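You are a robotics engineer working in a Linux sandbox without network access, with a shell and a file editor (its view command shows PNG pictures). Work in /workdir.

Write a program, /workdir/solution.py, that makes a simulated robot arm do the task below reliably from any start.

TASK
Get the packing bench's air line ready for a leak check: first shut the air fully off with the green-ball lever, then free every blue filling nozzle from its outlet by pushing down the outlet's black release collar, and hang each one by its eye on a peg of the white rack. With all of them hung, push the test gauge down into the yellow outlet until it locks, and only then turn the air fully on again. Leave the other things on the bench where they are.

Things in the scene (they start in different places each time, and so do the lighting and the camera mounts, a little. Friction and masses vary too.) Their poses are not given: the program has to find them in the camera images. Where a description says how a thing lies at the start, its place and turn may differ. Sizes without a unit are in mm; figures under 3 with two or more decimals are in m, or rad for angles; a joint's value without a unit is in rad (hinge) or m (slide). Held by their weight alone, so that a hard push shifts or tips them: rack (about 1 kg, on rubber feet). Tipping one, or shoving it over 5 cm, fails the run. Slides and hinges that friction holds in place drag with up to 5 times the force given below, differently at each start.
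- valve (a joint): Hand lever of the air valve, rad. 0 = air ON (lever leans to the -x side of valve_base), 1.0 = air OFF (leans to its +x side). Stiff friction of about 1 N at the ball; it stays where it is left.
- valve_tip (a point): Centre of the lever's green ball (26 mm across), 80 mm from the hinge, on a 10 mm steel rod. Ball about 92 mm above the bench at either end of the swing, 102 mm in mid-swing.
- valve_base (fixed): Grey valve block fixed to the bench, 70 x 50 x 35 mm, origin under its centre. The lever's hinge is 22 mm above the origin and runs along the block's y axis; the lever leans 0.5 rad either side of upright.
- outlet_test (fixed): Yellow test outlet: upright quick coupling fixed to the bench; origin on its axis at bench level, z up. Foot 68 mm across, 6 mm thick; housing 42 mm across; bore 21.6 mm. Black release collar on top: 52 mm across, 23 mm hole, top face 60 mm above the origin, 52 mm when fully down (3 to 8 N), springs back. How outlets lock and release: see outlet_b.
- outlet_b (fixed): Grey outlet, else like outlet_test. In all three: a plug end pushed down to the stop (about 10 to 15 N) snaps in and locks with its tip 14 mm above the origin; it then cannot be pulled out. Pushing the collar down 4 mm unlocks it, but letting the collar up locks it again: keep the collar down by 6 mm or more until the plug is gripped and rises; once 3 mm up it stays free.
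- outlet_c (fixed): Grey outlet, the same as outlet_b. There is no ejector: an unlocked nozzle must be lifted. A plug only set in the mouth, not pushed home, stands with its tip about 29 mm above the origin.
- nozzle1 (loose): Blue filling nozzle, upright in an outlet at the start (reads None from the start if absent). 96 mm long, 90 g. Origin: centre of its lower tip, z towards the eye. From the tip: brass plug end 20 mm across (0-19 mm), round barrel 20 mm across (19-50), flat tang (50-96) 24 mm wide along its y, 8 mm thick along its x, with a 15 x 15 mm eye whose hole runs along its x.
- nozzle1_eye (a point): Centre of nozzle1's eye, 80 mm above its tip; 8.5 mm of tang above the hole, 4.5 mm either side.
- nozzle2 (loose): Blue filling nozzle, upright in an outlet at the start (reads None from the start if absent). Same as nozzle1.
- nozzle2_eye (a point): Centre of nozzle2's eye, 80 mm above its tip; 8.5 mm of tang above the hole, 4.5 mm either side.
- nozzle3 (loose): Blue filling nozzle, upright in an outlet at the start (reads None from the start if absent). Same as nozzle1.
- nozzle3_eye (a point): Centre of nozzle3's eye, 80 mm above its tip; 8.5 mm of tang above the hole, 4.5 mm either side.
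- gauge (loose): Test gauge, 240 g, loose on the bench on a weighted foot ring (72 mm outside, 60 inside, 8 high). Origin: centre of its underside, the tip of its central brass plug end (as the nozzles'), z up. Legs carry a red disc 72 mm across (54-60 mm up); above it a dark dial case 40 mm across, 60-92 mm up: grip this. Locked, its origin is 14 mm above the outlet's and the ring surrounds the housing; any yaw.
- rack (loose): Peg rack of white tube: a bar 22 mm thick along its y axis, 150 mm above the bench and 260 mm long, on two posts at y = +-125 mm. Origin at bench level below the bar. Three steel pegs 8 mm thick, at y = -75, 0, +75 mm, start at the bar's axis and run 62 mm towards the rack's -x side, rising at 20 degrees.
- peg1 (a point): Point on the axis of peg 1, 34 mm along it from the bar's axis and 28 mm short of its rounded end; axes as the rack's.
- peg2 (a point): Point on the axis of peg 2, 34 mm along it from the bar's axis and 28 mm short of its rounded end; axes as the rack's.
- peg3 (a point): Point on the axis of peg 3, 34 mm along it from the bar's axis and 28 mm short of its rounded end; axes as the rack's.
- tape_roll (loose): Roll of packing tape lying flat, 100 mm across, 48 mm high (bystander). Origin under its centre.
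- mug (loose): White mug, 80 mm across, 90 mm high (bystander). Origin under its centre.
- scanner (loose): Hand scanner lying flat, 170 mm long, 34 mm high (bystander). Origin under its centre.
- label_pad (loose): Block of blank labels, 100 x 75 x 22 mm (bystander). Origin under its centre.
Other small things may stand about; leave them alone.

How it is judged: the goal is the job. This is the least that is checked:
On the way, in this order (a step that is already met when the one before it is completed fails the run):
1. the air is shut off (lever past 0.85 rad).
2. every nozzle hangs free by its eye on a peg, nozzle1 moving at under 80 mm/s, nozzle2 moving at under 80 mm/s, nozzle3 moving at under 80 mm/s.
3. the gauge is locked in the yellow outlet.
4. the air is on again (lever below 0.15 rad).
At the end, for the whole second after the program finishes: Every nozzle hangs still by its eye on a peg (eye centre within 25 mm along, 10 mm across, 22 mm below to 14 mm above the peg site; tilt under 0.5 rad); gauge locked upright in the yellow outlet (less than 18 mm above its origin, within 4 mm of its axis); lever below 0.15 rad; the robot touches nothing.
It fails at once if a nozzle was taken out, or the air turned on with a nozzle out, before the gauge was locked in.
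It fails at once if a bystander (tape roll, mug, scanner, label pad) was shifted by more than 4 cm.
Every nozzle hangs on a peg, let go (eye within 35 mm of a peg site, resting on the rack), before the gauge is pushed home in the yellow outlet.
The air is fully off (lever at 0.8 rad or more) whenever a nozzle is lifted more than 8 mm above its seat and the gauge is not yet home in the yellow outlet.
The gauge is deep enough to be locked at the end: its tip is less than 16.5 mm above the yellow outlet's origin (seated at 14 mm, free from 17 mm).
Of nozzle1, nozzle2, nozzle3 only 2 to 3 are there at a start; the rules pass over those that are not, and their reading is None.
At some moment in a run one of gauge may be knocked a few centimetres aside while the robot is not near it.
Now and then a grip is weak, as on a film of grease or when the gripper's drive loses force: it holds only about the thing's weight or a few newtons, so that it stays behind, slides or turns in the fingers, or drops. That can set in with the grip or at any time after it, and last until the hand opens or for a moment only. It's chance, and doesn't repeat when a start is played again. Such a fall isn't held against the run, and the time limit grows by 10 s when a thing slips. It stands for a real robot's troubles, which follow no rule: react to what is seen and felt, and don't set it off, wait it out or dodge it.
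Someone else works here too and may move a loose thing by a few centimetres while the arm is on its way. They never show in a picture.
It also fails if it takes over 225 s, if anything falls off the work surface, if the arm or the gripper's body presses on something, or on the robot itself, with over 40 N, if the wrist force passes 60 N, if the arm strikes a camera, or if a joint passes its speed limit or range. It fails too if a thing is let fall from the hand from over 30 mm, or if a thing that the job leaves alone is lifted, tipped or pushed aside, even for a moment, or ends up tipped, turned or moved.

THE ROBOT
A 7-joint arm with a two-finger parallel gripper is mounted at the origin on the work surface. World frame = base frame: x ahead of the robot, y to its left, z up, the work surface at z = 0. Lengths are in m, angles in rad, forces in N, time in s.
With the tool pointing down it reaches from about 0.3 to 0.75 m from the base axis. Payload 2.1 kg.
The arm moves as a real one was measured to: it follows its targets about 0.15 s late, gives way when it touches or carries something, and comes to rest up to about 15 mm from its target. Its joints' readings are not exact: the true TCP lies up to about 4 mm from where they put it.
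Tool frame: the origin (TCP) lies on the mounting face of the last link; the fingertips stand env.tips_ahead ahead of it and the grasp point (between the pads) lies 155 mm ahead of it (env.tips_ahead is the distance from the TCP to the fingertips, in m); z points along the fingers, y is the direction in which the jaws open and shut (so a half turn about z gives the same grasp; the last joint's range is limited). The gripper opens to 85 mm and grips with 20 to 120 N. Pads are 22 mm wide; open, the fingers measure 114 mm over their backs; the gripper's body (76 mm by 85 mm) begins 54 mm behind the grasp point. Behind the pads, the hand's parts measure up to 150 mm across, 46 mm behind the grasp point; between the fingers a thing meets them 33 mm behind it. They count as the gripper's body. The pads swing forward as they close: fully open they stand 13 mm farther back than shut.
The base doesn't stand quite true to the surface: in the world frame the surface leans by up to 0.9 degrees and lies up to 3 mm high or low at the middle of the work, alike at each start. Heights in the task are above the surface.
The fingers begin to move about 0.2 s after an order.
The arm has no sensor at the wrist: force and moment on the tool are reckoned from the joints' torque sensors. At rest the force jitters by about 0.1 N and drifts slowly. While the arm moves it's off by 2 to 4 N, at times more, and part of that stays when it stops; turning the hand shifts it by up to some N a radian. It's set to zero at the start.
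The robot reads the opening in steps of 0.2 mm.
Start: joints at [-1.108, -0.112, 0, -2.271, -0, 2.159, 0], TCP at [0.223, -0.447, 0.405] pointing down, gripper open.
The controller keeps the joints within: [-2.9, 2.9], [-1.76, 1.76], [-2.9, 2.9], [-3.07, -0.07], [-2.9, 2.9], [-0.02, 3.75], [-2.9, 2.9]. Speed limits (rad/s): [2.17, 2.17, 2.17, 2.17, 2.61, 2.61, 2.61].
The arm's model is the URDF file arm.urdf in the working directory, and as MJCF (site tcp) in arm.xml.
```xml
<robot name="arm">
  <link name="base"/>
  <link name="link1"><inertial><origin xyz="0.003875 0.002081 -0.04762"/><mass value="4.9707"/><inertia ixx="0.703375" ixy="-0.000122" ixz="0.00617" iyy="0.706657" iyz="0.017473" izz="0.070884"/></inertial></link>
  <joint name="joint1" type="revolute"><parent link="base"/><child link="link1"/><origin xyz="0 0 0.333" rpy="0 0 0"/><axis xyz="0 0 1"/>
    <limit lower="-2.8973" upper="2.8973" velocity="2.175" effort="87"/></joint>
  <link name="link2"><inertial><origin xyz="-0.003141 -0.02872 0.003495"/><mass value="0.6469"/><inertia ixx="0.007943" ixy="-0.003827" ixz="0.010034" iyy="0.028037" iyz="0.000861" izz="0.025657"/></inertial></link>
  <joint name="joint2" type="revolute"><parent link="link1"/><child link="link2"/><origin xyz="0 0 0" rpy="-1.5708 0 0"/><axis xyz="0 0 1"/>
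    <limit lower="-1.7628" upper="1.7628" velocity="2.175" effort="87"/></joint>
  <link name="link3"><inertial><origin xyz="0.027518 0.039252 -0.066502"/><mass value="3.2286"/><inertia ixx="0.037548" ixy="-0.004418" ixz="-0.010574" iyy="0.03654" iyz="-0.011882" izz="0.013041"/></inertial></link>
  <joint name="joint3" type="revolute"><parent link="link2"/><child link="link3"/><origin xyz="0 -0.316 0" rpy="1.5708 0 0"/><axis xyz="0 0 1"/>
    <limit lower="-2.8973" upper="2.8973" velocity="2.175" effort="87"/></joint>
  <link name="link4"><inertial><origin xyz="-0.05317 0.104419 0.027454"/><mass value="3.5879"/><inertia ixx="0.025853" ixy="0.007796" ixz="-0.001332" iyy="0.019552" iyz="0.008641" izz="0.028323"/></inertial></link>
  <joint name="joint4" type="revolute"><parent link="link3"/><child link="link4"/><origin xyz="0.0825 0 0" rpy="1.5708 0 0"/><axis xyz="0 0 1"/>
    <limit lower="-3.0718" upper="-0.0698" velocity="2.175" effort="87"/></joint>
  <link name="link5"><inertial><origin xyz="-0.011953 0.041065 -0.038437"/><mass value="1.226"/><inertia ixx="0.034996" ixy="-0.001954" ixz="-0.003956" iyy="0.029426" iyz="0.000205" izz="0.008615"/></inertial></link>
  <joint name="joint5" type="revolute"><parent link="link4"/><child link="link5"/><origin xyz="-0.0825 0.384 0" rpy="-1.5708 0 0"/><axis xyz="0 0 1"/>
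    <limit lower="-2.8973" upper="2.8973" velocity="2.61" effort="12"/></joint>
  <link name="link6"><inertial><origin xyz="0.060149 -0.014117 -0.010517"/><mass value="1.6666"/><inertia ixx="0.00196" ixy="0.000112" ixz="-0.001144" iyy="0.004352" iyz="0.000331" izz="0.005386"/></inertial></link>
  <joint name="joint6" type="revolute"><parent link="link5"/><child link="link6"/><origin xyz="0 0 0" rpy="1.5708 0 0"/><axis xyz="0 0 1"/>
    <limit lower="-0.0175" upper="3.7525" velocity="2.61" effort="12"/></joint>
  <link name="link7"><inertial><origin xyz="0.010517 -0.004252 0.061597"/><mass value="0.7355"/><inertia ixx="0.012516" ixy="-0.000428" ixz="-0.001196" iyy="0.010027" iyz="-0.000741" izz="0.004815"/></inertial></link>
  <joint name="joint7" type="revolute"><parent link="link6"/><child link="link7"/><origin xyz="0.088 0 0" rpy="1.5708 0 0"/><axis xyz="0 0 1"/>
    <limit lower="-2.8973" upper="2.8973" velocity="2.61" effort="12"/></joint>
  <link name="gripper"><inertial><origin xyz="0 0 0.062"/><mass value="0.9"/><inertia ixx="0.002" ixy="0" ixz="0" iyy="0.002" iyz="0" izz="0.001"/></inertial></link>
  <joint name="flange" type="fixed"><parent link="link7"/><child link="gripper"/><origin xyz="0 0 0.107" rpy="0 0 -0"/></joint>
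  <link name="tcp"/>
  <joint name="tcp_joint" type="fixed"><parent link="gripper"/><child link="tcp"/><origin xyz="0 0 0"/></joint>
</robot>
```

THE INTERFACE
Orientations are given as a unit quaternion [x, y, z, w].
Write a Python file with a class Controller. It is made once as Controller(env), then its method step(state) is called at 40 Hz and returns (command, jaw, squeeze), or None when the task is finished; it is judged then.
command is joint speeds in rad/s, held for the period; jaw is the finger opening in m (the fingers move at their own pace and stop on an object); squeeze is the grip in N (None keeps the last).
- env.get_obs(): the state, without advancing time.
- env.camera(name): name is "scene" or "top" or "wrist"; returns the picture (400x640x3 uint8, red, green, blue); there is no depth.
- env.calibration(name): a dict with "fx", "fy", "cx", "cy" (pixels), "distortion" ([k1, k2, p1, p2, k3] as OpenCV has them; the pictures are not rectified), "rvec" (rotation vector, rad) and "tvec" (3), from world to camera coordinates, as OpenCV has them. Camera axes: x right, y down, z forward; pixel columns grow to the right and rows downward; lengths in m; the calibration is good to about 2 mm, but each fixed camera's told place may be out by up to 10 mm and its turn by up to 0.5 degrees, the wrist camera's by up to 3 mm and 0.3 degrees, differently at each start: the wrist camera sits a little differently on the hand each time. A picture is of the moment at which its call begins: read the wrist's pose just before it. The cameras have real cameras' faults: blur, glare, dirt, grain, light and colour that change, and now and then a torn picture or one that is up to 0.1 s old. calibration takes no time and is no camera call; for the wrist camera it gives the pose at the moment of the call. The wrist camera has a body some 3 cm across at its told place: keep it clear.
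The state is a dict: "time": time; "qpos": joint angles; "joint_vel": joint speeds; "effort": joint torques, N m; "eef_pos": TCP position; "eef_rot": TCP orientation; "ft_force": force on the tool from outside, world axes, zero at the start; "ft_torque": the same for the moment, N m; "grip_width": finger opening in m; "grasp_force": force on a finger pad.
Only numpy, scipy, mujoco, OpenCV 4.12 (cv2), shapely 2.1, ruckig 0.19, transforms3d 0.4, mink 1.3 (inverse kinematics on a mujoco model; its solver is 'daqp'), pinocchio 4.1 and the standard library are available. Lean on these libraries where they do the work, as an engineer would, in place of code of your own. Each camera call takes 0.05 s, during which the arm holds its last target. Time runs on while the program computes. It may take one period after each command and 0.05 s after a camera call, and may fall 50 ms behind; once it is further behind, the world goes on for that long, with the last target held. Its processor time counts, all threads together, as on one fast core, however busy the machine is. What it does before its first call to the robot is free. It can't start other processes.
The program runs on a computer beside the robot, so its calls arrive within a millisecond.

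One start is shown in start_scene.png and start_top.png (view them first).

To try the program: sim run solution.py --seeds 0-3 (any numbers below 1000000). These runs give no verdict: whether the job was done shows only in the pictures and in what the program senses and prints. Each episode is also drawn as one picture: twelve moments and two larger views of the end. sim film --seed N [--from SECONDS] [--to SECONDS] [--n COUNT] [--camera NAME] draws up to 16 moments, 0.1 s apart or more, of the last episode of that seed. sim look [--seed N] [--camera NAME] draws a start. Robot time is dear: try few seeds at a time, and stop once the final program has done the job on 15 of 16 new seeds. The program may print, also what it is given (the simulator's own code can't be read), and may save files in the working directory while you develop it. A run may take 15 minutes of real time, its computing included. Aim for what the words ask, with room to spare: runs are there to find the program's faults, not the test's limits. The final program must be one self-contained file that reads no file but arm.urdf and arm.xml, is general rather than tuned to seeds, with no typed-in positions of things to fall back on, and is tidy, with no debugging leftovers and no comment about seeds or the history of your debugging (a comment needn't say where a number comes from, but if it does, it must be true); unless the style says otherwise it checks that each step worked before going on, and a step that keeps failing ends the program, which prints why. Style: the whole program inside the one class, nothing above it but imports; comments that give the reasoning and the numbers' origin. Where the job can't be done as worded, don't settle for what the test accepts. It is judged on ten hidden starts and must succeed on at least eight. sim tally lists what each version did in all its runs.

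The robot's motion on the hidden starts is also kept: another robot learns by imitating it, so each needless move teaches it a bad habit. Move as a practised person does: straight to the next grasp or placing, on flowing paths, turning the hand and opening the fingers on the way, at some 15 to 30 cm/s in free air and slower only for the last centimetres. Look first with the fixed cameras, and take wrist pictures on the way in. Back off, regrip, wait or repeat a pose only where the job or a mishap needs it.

```bash
cd /workdir; ls -la; cat arm.xml; sim --help; nproc; python3 --version
```

View /workdir/start_scene.png

View /workdir/start_top.png

```text
total 644
drwxr-xr-x  3 agent agent   4096 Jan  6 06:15 .
drwxr-xr-x 23 root  root    4096 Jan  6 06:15 ..
-rw-r--r--  1 agent agent   3558 Jan  1  1970 arm.urdf
-rw-r--r--  1 agent agent   2530 Jan  1  1970 arm.xml
drwxr-xr-x  2 agent agent   4096 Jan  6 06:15 pics
-rw-r--r--  1 agent agent 404938 Jan  1  1970 start_scene.png
-rw-r--r--  1 agent agent 231356 Jan  1  1970 start_top.png
<mujoco model="arm">
  <compiler angle="radian" eulerseq="XYZ"/>
  <worldbody>
    <body name="link1" pos="0 0 0.333" euler="0 0 0">
      <joint name="joint1" axis="0 0 1" range="-2.8973 2.8973" armature="0.135"/>
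      <inertial pos="0.003875 0.002081 -0.04762" mass="4.9707" fullinertia="0.703375 0.706657 0.070884 -0.000122 0.00617 0.017473"/>
      <body name="link2" pos="0 0 0" euler="-1.5708 0 0">
        <joint name="joint2" axis="0 0 1" range="-1.7628 1.7628" armature="0.271"/>
        <inertial pos="-0.003141 -0.02872 0.003495" mass="0.6469" fullinertia="0.007943 0.028037 0.025657 -0.003827 0.010034 0.000861"/>
        <body name="link3" pos="0 -0.316 0" euler="1.5708 0 0">
          <joint name="joint3" axis="0 0 1" range="-2.8973 2.8973" armature="0.0984"/>
          <inertial pos="0.027518 0.039252 -0.066502" mass="3.2286" fullinertia="0.037548 0.03654 0.013041 -0.004418 -0.010574 -0.011882"/>
          <body name="link4" pos="0.0825 0 0" euler="1.5708 0 0">
            <joint name="joint4" axis="0 0 1" range="-3.0718 -0.0698" armature="0.0771"/>
            <inertial pos="-0.05317 0.104419 0.027454" mass="3.5879" fullinertia="0.025853 0.019552 0.028323 0.007796 -0.001332 0.008641"/>
            <body name="link5" pos="-0.0825 0.384 0" euler="-1.5708 0 0">
              <joint name="joint5" axis="0 0 1" range="-2.8973 2.8973" armature="0.0378"/>
              <inertial pos="-0.011953 0.041065 -0.038437" mass="1.226" fullinertia="0.034996 0.029426 0.008615 -0.001954 -0.003956 0.000205"/>
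              <body name="link6" pos="0 0 0" euler="1.5708 0 0">
                <joint name="joint6" axis="0 0 1" range="-0.0175 3.7525" armature="0.0402"/>
                <inertial pos="0.060149 -0.014117 -0.010517" mass="1.6666" fullinertia="0.00196 0.004352 0.005386 0.000112 -0.001144 0.000331"/>
                <body name="link7" pos="0.088 0 0" euler="1.5708 0 0">
                  <joint name="joint7" axis="0 0 1" range="-2.8973 2.8973" armature="0.0228"/>
                  <inertial pos="0.010517 -0.004252 0.061597" mass="0.7355" fullinertia="0.012516 0.010027 0.004815 -0.000428 -0.001196 -0.000741"/>
                  <body name="gripper" pos="0 0 0.107" euler="0 0 -0">
                    <inertial pos="0 0 0.062" mass="0.9" diaginertia="0.002 0.002 0.001"/>
                    <site name="tcp" pos="0 0 0"/>
                  </body>
                </body>
              </body>
            </body>
          </body>
        </body>
      </body>
    </body>
  </worldbody>
</mujoco>usage: sim [-h] {run,look,film,tally} ...

positional arguments:
  {run,look,film,tally}

options:
  -h, --help            show this help message and exit
4
Python 3.13.15
```

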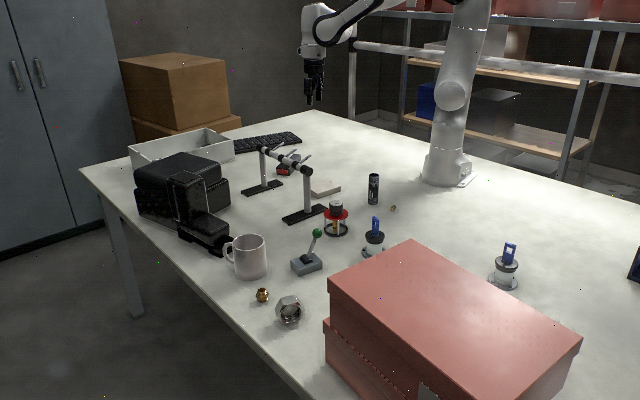

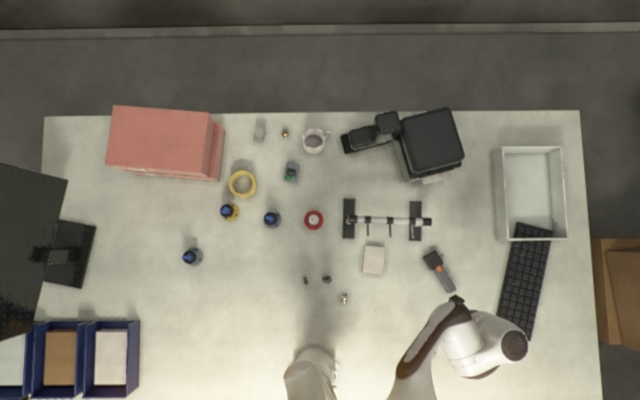

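```bash
cd /workdir; for c in run look film tally; do sim $c --help; done; sim look --seed 1; sim look --seed 1 --camera wrist; ls pics; python3 -c "import matplotlib" ; pip list 2>/dev/null
```

```text
usage: sim run [-h] [--seeds SEEDS] [--film] program

positional arguments:
  program

options:
  -h, --help     show this help message and exit
  --seeds SEEDS
  --film
usage: sim look [-h] [--seed SEED] [--camera CAMERA]

options:
  -h, --help       show this help message and exit
  --seed SEED
  --camera CAMERA
usage: sim film [-h] [--seed SEED] [--from START] [--to STOP] [--n N]
                [--camera CAMERA]

options:
  -h, --help       show this help message and exit
  --seed SEED
  --from START
  --to STOP
  --n N
  --camera CAMERA
usage: sim tally [-h] [program]

positional arguments:
  program

options:
  -h, --help  show this help message and exit
picture: /workdir/pics/look_1.png
picture: /workdir/pics/look_2.png
look_1.png
look_2.png
Traceback (most recent call last):
  File "<string>", line 1, in <module>
    import matplotlib
ModuleNotFoundError: No module named 'matplotlib'
```

View /workdir/pics/look_1.png

View /workdir/pics/look_2.png

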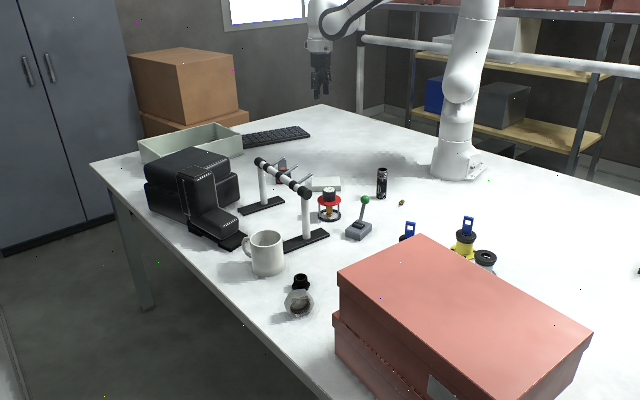

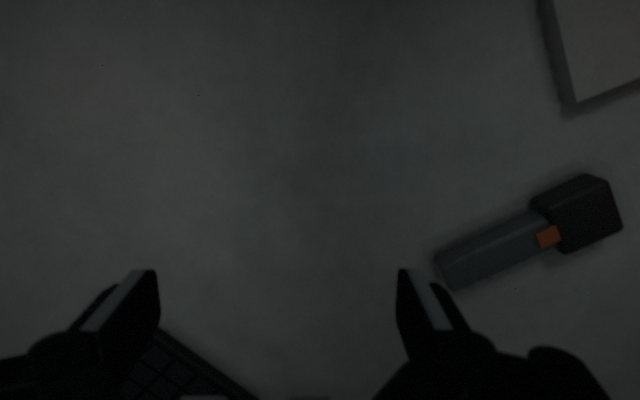

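```bash
cd /workdir; mkdir -p dev data; cat > dev/probe.py <<'E'
import numpy as np, pickle, os, glob
class Controller:
    def __init__(s, env):
        s.env=env
    def step(s, st):
        e=s.env
        d={'st':st,'tips':e.tips_ahead}
        for n in ('top','scene','wrist'):
            d[n]=[e.camera(n) for _ in range(3)]; d[n+'_cal']=e.calibration(n)
        k=len(glob.glob('data/p_*.pkl'))
        pickle.dump(d,open('data/p_%d_%d.pkl'%(k,os.getpid()),'wb'))
        print(k,e.tips_ahead,st,[d[n+'_cal'] for n in ('top','scene','wrist')], [a for a in dir(e) if a[0]!='_'])
        return None
E
time sim run dev/probe.py --seeds 0-1; ls data pics
```

```text
seed 0: ran (1.75 s)
  peaks (forces smoothed over 0.04 s; joint_speed as a share of its limit): {'wrist_N': 0.05, 'joint_speed': 0.0}
  printed:
    1 0.1734 {'time': 0.0, 'qpos': array([-1.10800130e+00, -1.10220479e-01,  2.45335849e-06, -2.27045433e+00,
           -1.81381203e-07,  2.15934762e+00,  2.46566476e-06]), 'joint_vel': array([-0.0031618 , -0.00196539, -0.00275903, -0.00044059,  0.001385  ,
            0.00499218,  0.000834  ]), 'effort': array([ -0.14212506, -26.65470849,  -0.22222247,  22.52915282,
             0.57414068,   2.4801834 ,  -0.03473616]), 'eef_pos': array([ 0.22331934, -0.44758954,  0.4041946 ]), 'eef_rot': array([ 8.50426551e-01, -5.26093608e-01, -3.76946841e-04, -2.32939473e-04]), 'ft_force': array([0., 0., 0.]), 'ft_torque': array([-0.00153233, -0.00099117, -0.00230487]), 'grasp_force': 0.0, 'grip_width': 0.085314} [{'fx': 393.66, 'fy': 392.64, 'cx': 311.07, 'cy': 201.75, 'distortion': array([-0.05142,  0.05377, -0.00019,  0.00067, -0.01749]), 'rvec': array([ 2.17319672, -2.15487065,  0.12930068]), 'tvec': array([-0.0241636 ,  0.60020144,  1.43430534])}, {'fx': 428.95, 'fy': 428.95, 'cx': 320.86, 'cy': 199.125, 'distortion': array([0., 0., 0., 0., 0.]), 'rvec': array([ 0.87624181,  2.23684856, -1.35614409]), 'tvec': array([ 0.4394985 , -0.0751786 ,  1.58185513])}, {'fx': 406.28888888888895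, 'fy': 406.28888888888895, 'cx': 309.5333333333333, 'cy': 193.04999999999998, 'distortion': array([0., 0., 0., 0., 0.]), 'rvec': array([-2.77326579, -0.651935  , -0.09852578]), 'tvec': array([-0.01067761, -0.51543161,  0.2313006 ])}] ['MotionError', 'calibration', 'camera', 'get_obs', 'tips_ahead']
seed 1: ran (1.75 s)
  peaks (forces smoothed over 0.04 s; joint_speed as a share of its limit): {'wrist_N': 0.05, 'joint_speed': 0.0}
  printed:
    0 0.1734 {'time': 0.0, 'qpos': array([-1.10799981e+00, -1.10219108e-01,  3.67271896e-07, -2.27045582e+00,
            2.41176188e-07,  2.15935158e+00, -4.90979049e-07]), 'joint_vel': array([-0.0027066 , -0.00080935,  0.00317996,  0.00225235,  0.00177575,
            0.00262933,  0.00172582]), 'effort': array([ -0.13753529, -26.62055627,  -0.20580425,  22.56980723,
             0.60456305,   2.49330025,  -0.03527089]), 'eef_pos': array([ 0.22331915, -0.4475898 ,  0.40419359]), 'eef_rot': array([ 8.50427116e-01, -5.26092697e-01, -3.76327285e-04, -2.32898610e-04]), 'ft_force': array([0., 0., 0.]), 'ft_torque': array([ 0.00227447, -0.00520389,  0.00153962]), 'grasp_force': 0.0, 'grip_width': 0.085314} [{'fx': 393.66, 'fy': 392.64, 'cx': 311.07, 'cy': 201.75, 'distortion': array([-0.05142,  0.05377, -0.00019,  0.00067, -0.01749]), 'rvec': array([ 2.18743349, -2.15345616,  0.15348161]), 'tvec': array([-0.03187706,  0.59755923,  1.41124132])}, {'fx': 428.95, 'fy': 428.95, 'cx': 320.86, 'cy': 199.125, 'distortion': array([0., 0., 0., 0., 0.]), 'rvec': array([ 0.87492221,  2.27722424, -1.37843978]), 'tvec': array([ 0.47806595, -0.10712768,  1.56631135])}, {'fx': 406.28888888888895, 'fy': 406.28888888888895, 'cx': 309.5333333333333, 'cy': 193.04999999999998, 'distortion': array([0., 0., 0., 0., 0.]), 'rvec': array([-2.77326579, -0.651935  , -0.09852578]), 'tvec': array([-0.01067593, -0.51543105,  0.23129909])}] ['MotionError', 'calibration', 'camera', 'get_obs', 'tips_ahead']
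2 run
data:
p_0_1105.pkl
p_1_1104.pkl

pics:
look_1.png
look_2.png

real	0m16.389s
user	0m0.055s
sys	0m0.016s
```

```bash
cd /workdir; sed -i 's/^        print(k.*/        print(k)/' dev/probe.py; sim run dev/probe.py --seeds 2-11 | grep -v peaks | tr '\n' ' '; cat > dev/v1.py <<'E'
import pickle,glob,cv2,numpy as np
from scipy.spatial.transform import Rotation as R
np.set_printoptions(precision=4,suppress=True)
fs=sorted(glob.glob('data/p_*.pkl'),key=lambda f:int(f.split('_')[1]))
T=[];S=[];W=[]
for f in fs:
    d=pickle.load(open(f,'rb'))
    for n in('top','scene','wrist'):
        c=d[n+'_cal'];Rc=R.from_rotvec(c['rvec']).as_matrix();p=-Rc.T@c['tvec']
        if n=='wrist':
            Rt=R.from_quat(d['st']['eef_rot']).as_matrix()
            if f==fs[0]:print(Rt.T@(p-d['st']['eef_pos']),'\n',Rt.T@Rc.T)
        else: print(n,p,Rc[2],end=' ')
    print(f)
    T.append(cv2.resize(d['top'][0][100:340,140:480],None,fx=2,fy=2,interpolation=cv2.INTER_CUBIC));S.append(d['scene'][0][110:350,200:580]);W.append(d['wrist'][0][::2,::2])
def grid(L,n): return np.vstack([np.hstack(L[i:i+n]) for i in range(0,len(L),n)])[...,::-1]
cv2.imwrite('pics/t1.png',grid(T[:6],3));cv2.imwrite('pics/t2.png',grid(T[6:],3));cv2.imwrite('pics/s.png',grid(S,4));cv2.imwrite('pics/w.png',grid(W,4))
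E
python3 dev/v1.py
```

```text
seed 2: ran (1.75 s)   printed:     2 seed 3: ran (1.75 s)   printed:     3 seed 4: ran (1.75 s)   printed:     4 seed 5: ran (1.75 s)   printed:     5 seed 6: ran (1.75 s)   printed:     7 seed 7: ran (1.75 s)   printed:     6 seed 8: ran (1.75 s)   printed:     8 seed 9: ran (1.75 s)   printed:     9 seed 10: ran (1.75 s)   printed:     10 seed 11: ran (1.75 s)   printed:     11 10 run top [0.4261 0.0085 1.4724] [ 0.1187 -0.0214 -0.9927] scene [1.2869 0.7762 0.6593] [-0.5691 -0.6728 -0.4727] [-0.0758 -0.0102  0.0314] 
 [[ 0.001   0.9553  0.2955]
 [-1.      0.001   0.0001]
 [-0.0002 -0.2955  0.9553]]
data/p_0_1105.pkl
top [ 0.4316 -0.0136  1.4939] [ 0.1149 -0.0037 -0.9934] scene [1.301  0.7543 0.6629] [-0.6039 -0.6497 -0.4618] data/p_1_1104.pkl
top [ 0.4274 -0.0221  1.4783] [ 0.1149  0.0219 -0.9931] scene [1.2723 0.7837 0.6531] [-0.5834 -0.674  -0.4532] data/p_2_2033.pkl
top [ 0.4561 -0.0265  1.5096] [ 0.081  -0.0005 -0.9967] scene [1.2908 0.7852 0.6531] [-0.5823 -0.6868 -0.435 ] data/p_3_2036.pkl
top [ 0.4422 -0.0199  1.494 ] [ 0.1136 -0.0051 -0.9935] scene [1.3154 0.7732 0.6528] [-0.6173 -0.6643 -0.4214] data/p_4_2037.pkl
top [ 0.4319 -0.0129  1.5031] [ 0.1078 -0.0106 -0.9941] scene [1.3152 0.7764 0.6574] [-0.5928 -0.6791 -0.4328] data/p_5_2038.pkl
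top [ 0.4113 -0.0142  1.4813] [ 0.134   0.0096 -0.9909] scene [1.2734 0.7657 0.6365] [-0.5884 -0.6718 -0.4499] data/p_6_3941.pkl
top [ 0.4221 -0.0079  1.4729] [ 0.1324 -0.0162 -0.9911] scene [1.304  0.7857 0.6672] [-0.593  -0.6621 -0.4582] data/p_7_3938.pkl
top [ 0.4282 -0.0012  1.5095] [ 0.1157 -0.0118 -0.9932] scene [1.3026 0.7952 0.6535] [-0.5927 -0.6731 -0.4423] data/p_8_3944.pkl
top [ 0.4454 -0.0163  1.4916] [ 0.1187  0.0089 -0.9929] scene [1.2698 0.7765 0.664 ] [-0.5939 -0.6604 -0.4595] data/p_9_3947.pkl
top [ 0.4247 -0.0228  1.4942] [ 0.1185  0.0238 -0.9927] scene [1.3119 0.7711 0.6394] [-0.5949 -0.672  -0.441 ] data/p_10_5791.pkl
top [ 0.4391 -0.0132  1.5106] [ 0.0874  0.0062 -0.9962] scene [1.2817 0.7709 0.6689] [-0.5804 -0.6648 -0.4704] data/p_11_5845.pkl
```

View /workdir/pics/t1.png

View /workdir/pics/t2.png

View /workdir/pics/s.png

View /workdir/pics/w.png

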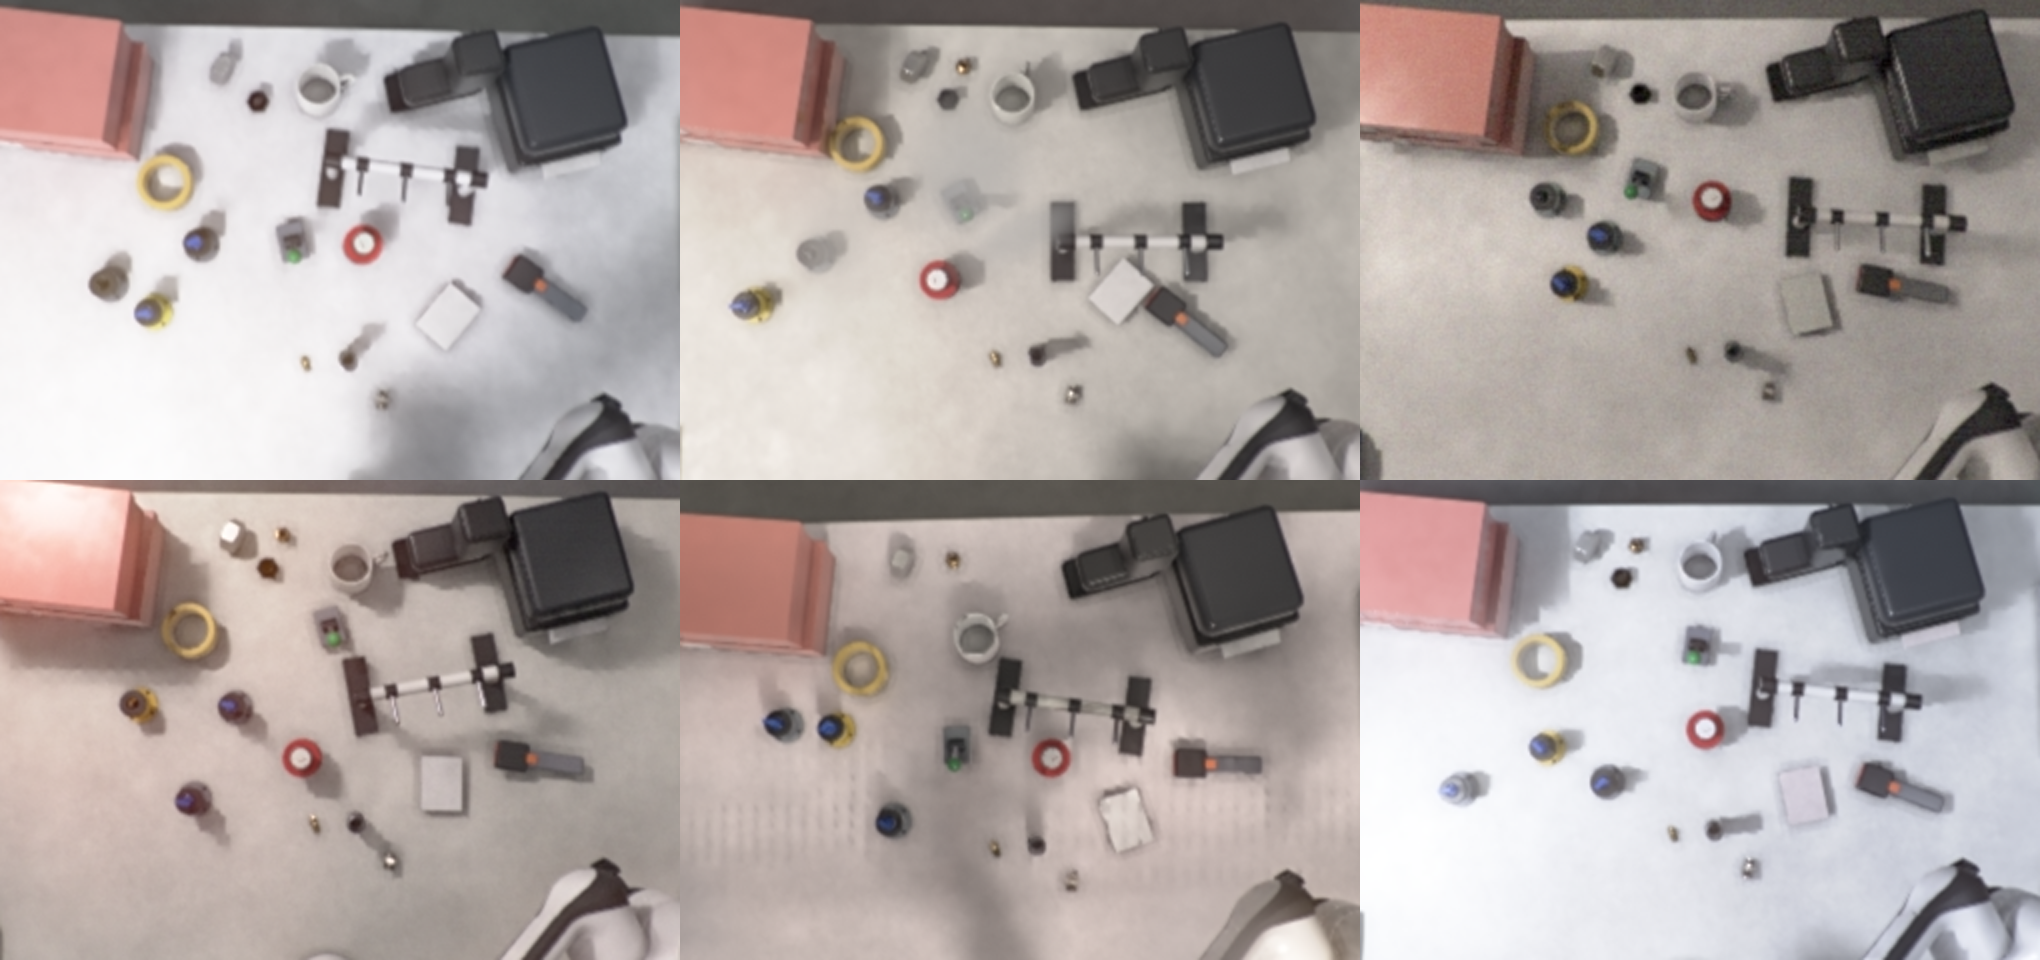

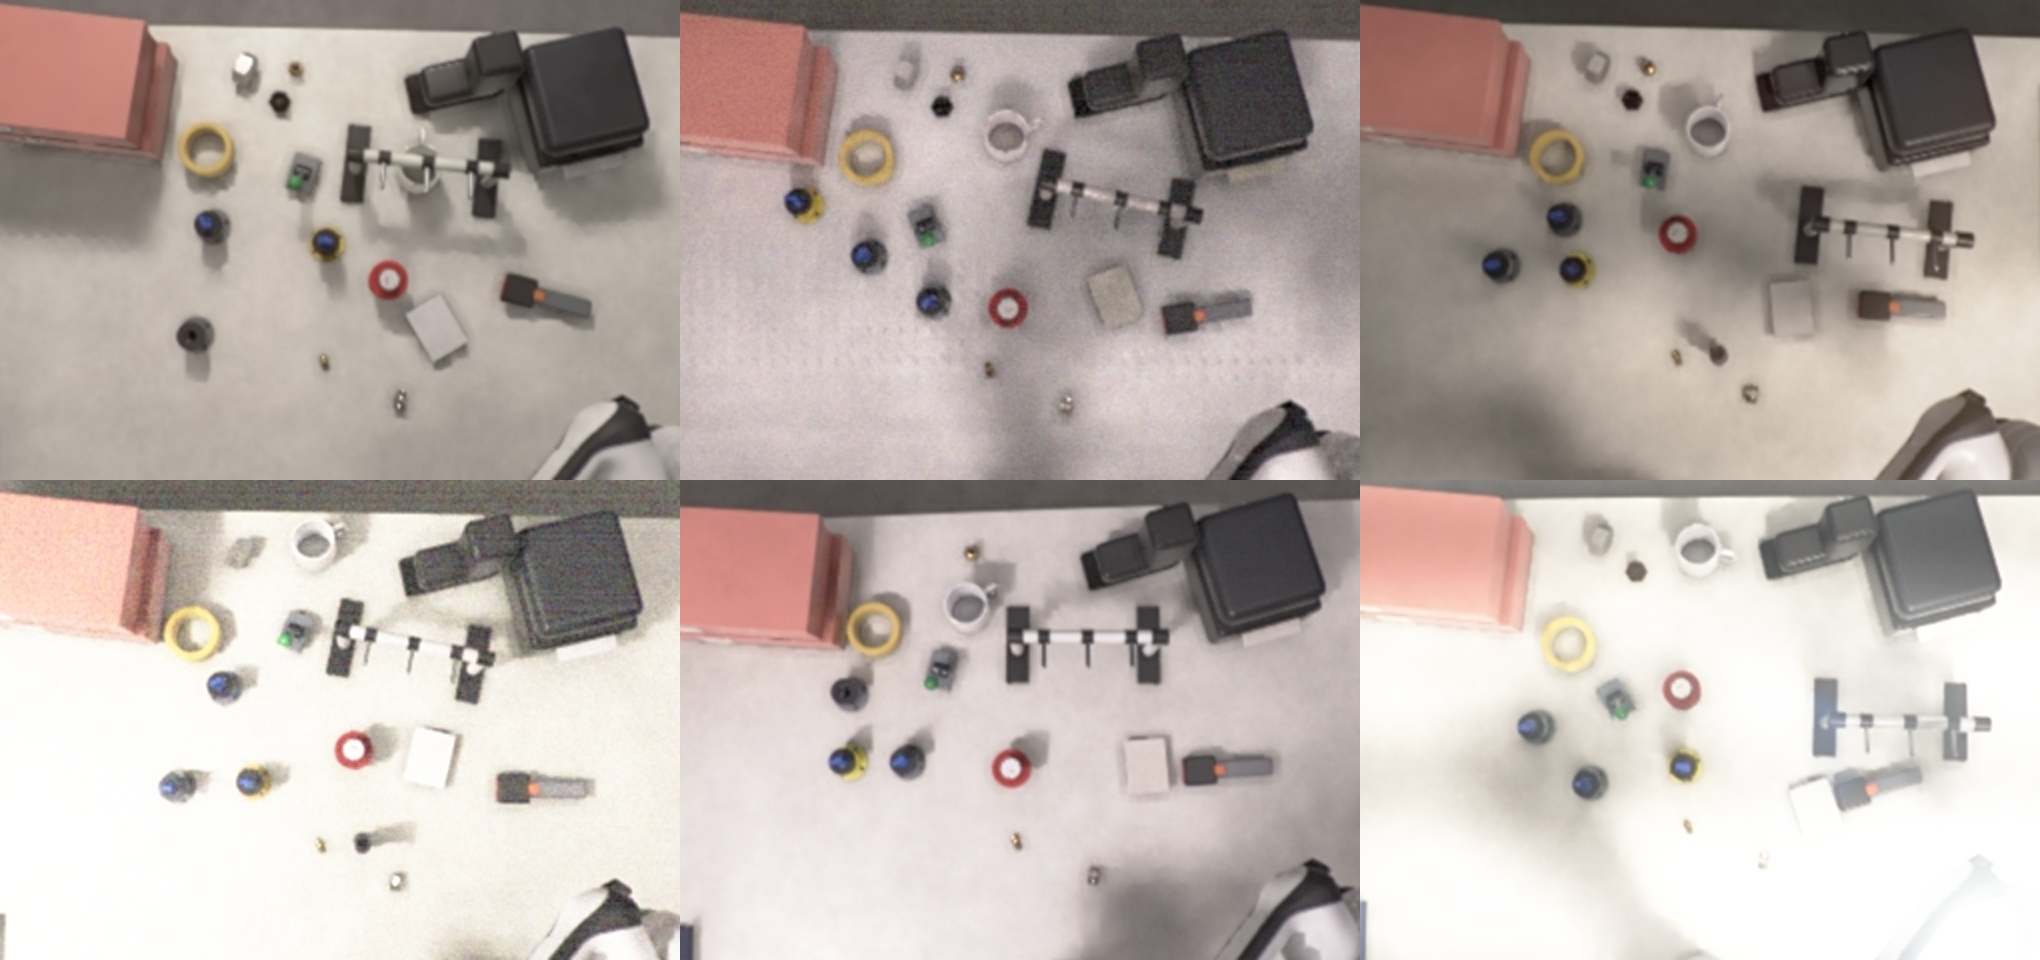

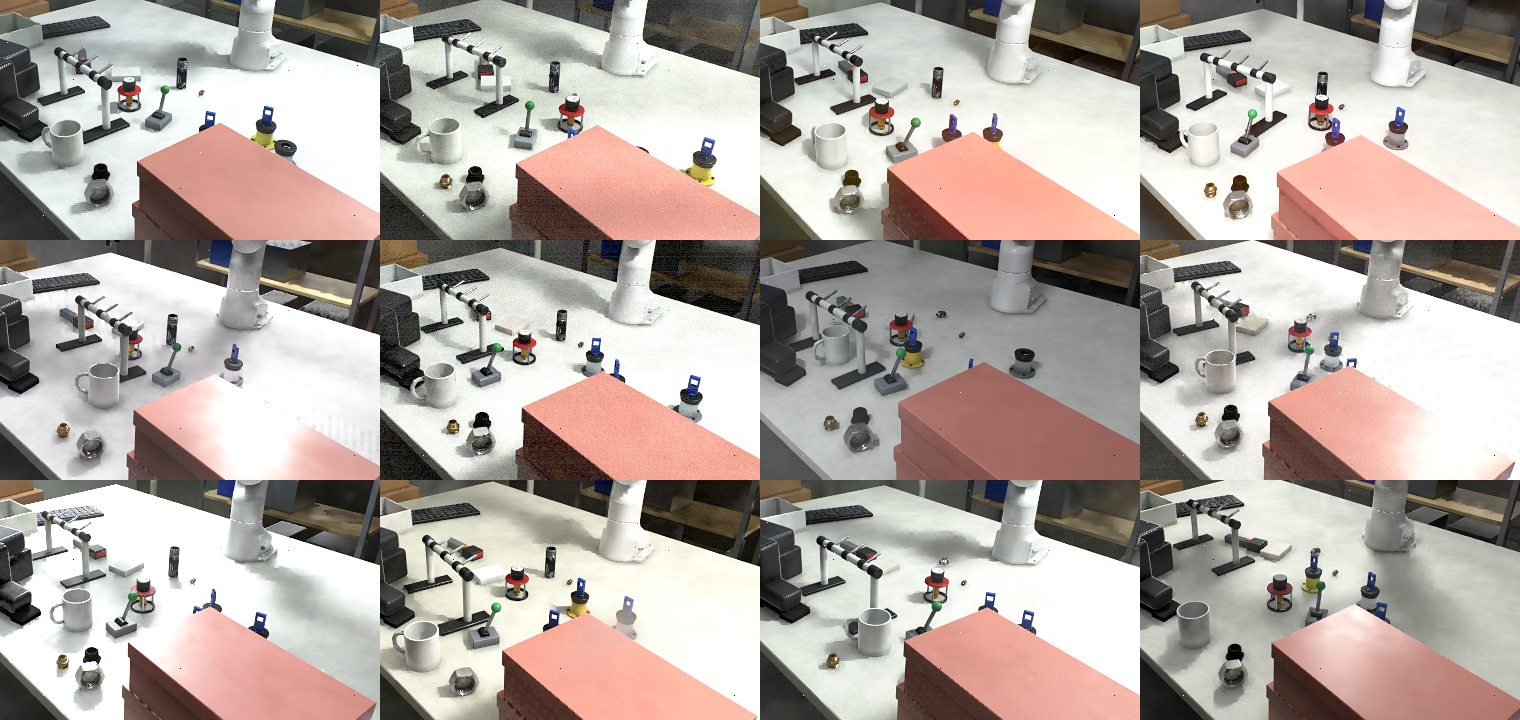

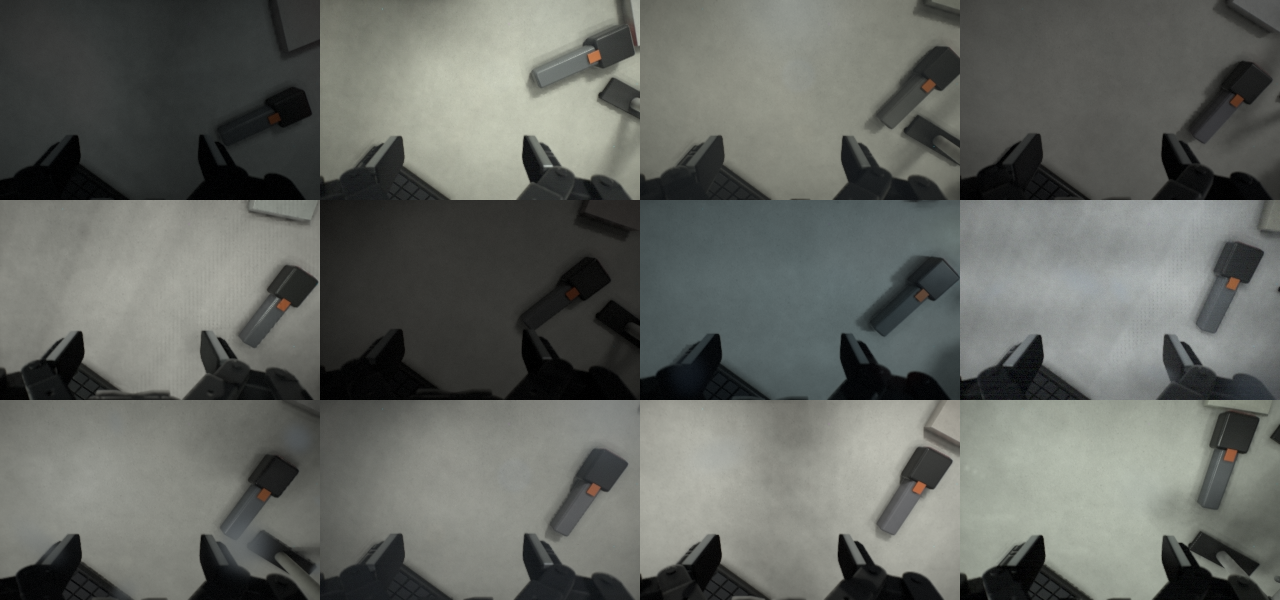

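```bash
cd /workdir; cat > dev/v2.py <<'E'
import pickle,glob,cv2,numpy as np,time
from scipy.spatial.transform import Rotation as R
np.set_printoptions(precision=3,suppress=True)
fs=sorted(glob.glob('data/p_*.pkl'),key=lambda f:int(f.split('_')[1]))
C=0.003
xs=np.arange(0.2,0.85,C);ys=np.arange(-0.55,0.6,C)
def plan(img,c,z):
    X,Y=np.meshgrid(xs,ys,indexing='ij');P=np.stack([X,Y,X*0+z],-1).reshape(-1,3)
    uv=cv2.projectPoints(P,c['rvec'],c['tvec'],np.array([[c['fx'],0,c['cx']],[0,c['fy'],c['cy']],[0,0,1]]),c['distortion'])[0].reshape(len(xs),len(ys),2).astype('f4')
    return cv2.remap(img,uv[...,0],uv[...,1],cv2.INTER_LINEAR)
out=[]
for f in fs:
    d=pickle.load(open(f,'rb'))
    im=np.median(d['top'],0).astype('u1')
    p=plan(im,d['top_cal'],0.06)
    bg=cv2.medianBlur(p,61).astype('f4')
    n=p/bg
    r,g,b=n.transpose(2,0,1)
    F=np.dstack([np.clip(r-np.maximum(g,b),0,1)+np.clip(np.minimum(r,g)-b,0,1),np.clip(g-np.maximum(r,b),0,1)*2+np.clip(np.minimum(r,g)-b,0,1),2*np.clip(b-np.maximum(r,g),0,1)])
    out.append(np.hstack([np.clip(n*200,0,255),np.clip(F*700,0,255)]).astype('u1'))
    print([np.abs(d['top'][0].astype(int)-d['top'][k]).mean() for k in (1,2)], [np.abs(d['wrist'][0].astype(int)-d['wrist'][k]).mean() for k in (1,2)])
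def grid(L,n): return np.vstack([np.hstack(L[i:i+n]) for i in range(0,len(L),n)])[...,::-1]
cv2.imwrite('pics/a.png',grid(out,2))
d=pickle.load(open(fs[4],'rb'));cv2.imwrite('pics/b.png',cv2.resize(d['wrist'][0][200:,:,::-1],None,fx=3,fy=3,interpolation=cv2.INTER_CUBIC))
E
python3 dev/v2.py
```

View /workdir/pics/a.png

View /workdir/pics/b.png

```text
[np.float64(0.29587760416666664), np.float64(0.29617057291666665)] [np.float64(0.9939361979166667), np.float64(0.9907630208333333)]
[np.float64(0.61930859375), np.float64(0.2628098958333333)] [np.float64(0.9679231770833333), np.float64(0.9664934895833334)]
[np.float64(3.9889127604166665), np.float64(3.4120104166666665)] [np.float64(0.6396223958333334), np.float64(0.640078125)]
[np.float64(1.0548111979166668), np.float64(0.9451263020833334)] [np.float64(0.79981640625), np.float64(0.8008802083333333)]
[np.float64(5.257979166666667), np.float64(3.9529348958333332)] [np.float64(0.6917278645833334), np.float64(0.6900013020833333)]
[np.float64(0.6465651041666667), np.float64(0.6475846354166667)] [np.float64(1.0710911458333334), np.float64(1.0689609375)]
[np.float64(0.8087291666666667), np.float64(0.6526822916666667)] [np.float64(1.5173684895833333), np.float64(1.2253893229166666)]
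[np.float64(5.716669270833333), np.float64(4.710352864583333)] [np.float64(6.147373697916667), np.float64(4.720779947916666)]
[np.float64(6.952424479166667), np.float64(5.292295572916666)] [np.float64(1.2271041666666667), np.float64(1.0374075520833332)]
[np.float64(4.4336640625), np.float64(4.46857421875)] [np.float64(1.7388815104166666), np.float64(1.3718190104166668)]
[np.float64(0.9683307291666666), np.float64(1.52744140625)] [np.float64(0.6474244791666667), np.float64(0.6482213541666667)]
[np.float64(17.78583984375), np.float64(12.743859375)] [np.float64(1.8047057291666666), np.float64(1.4741536458333333)]
```

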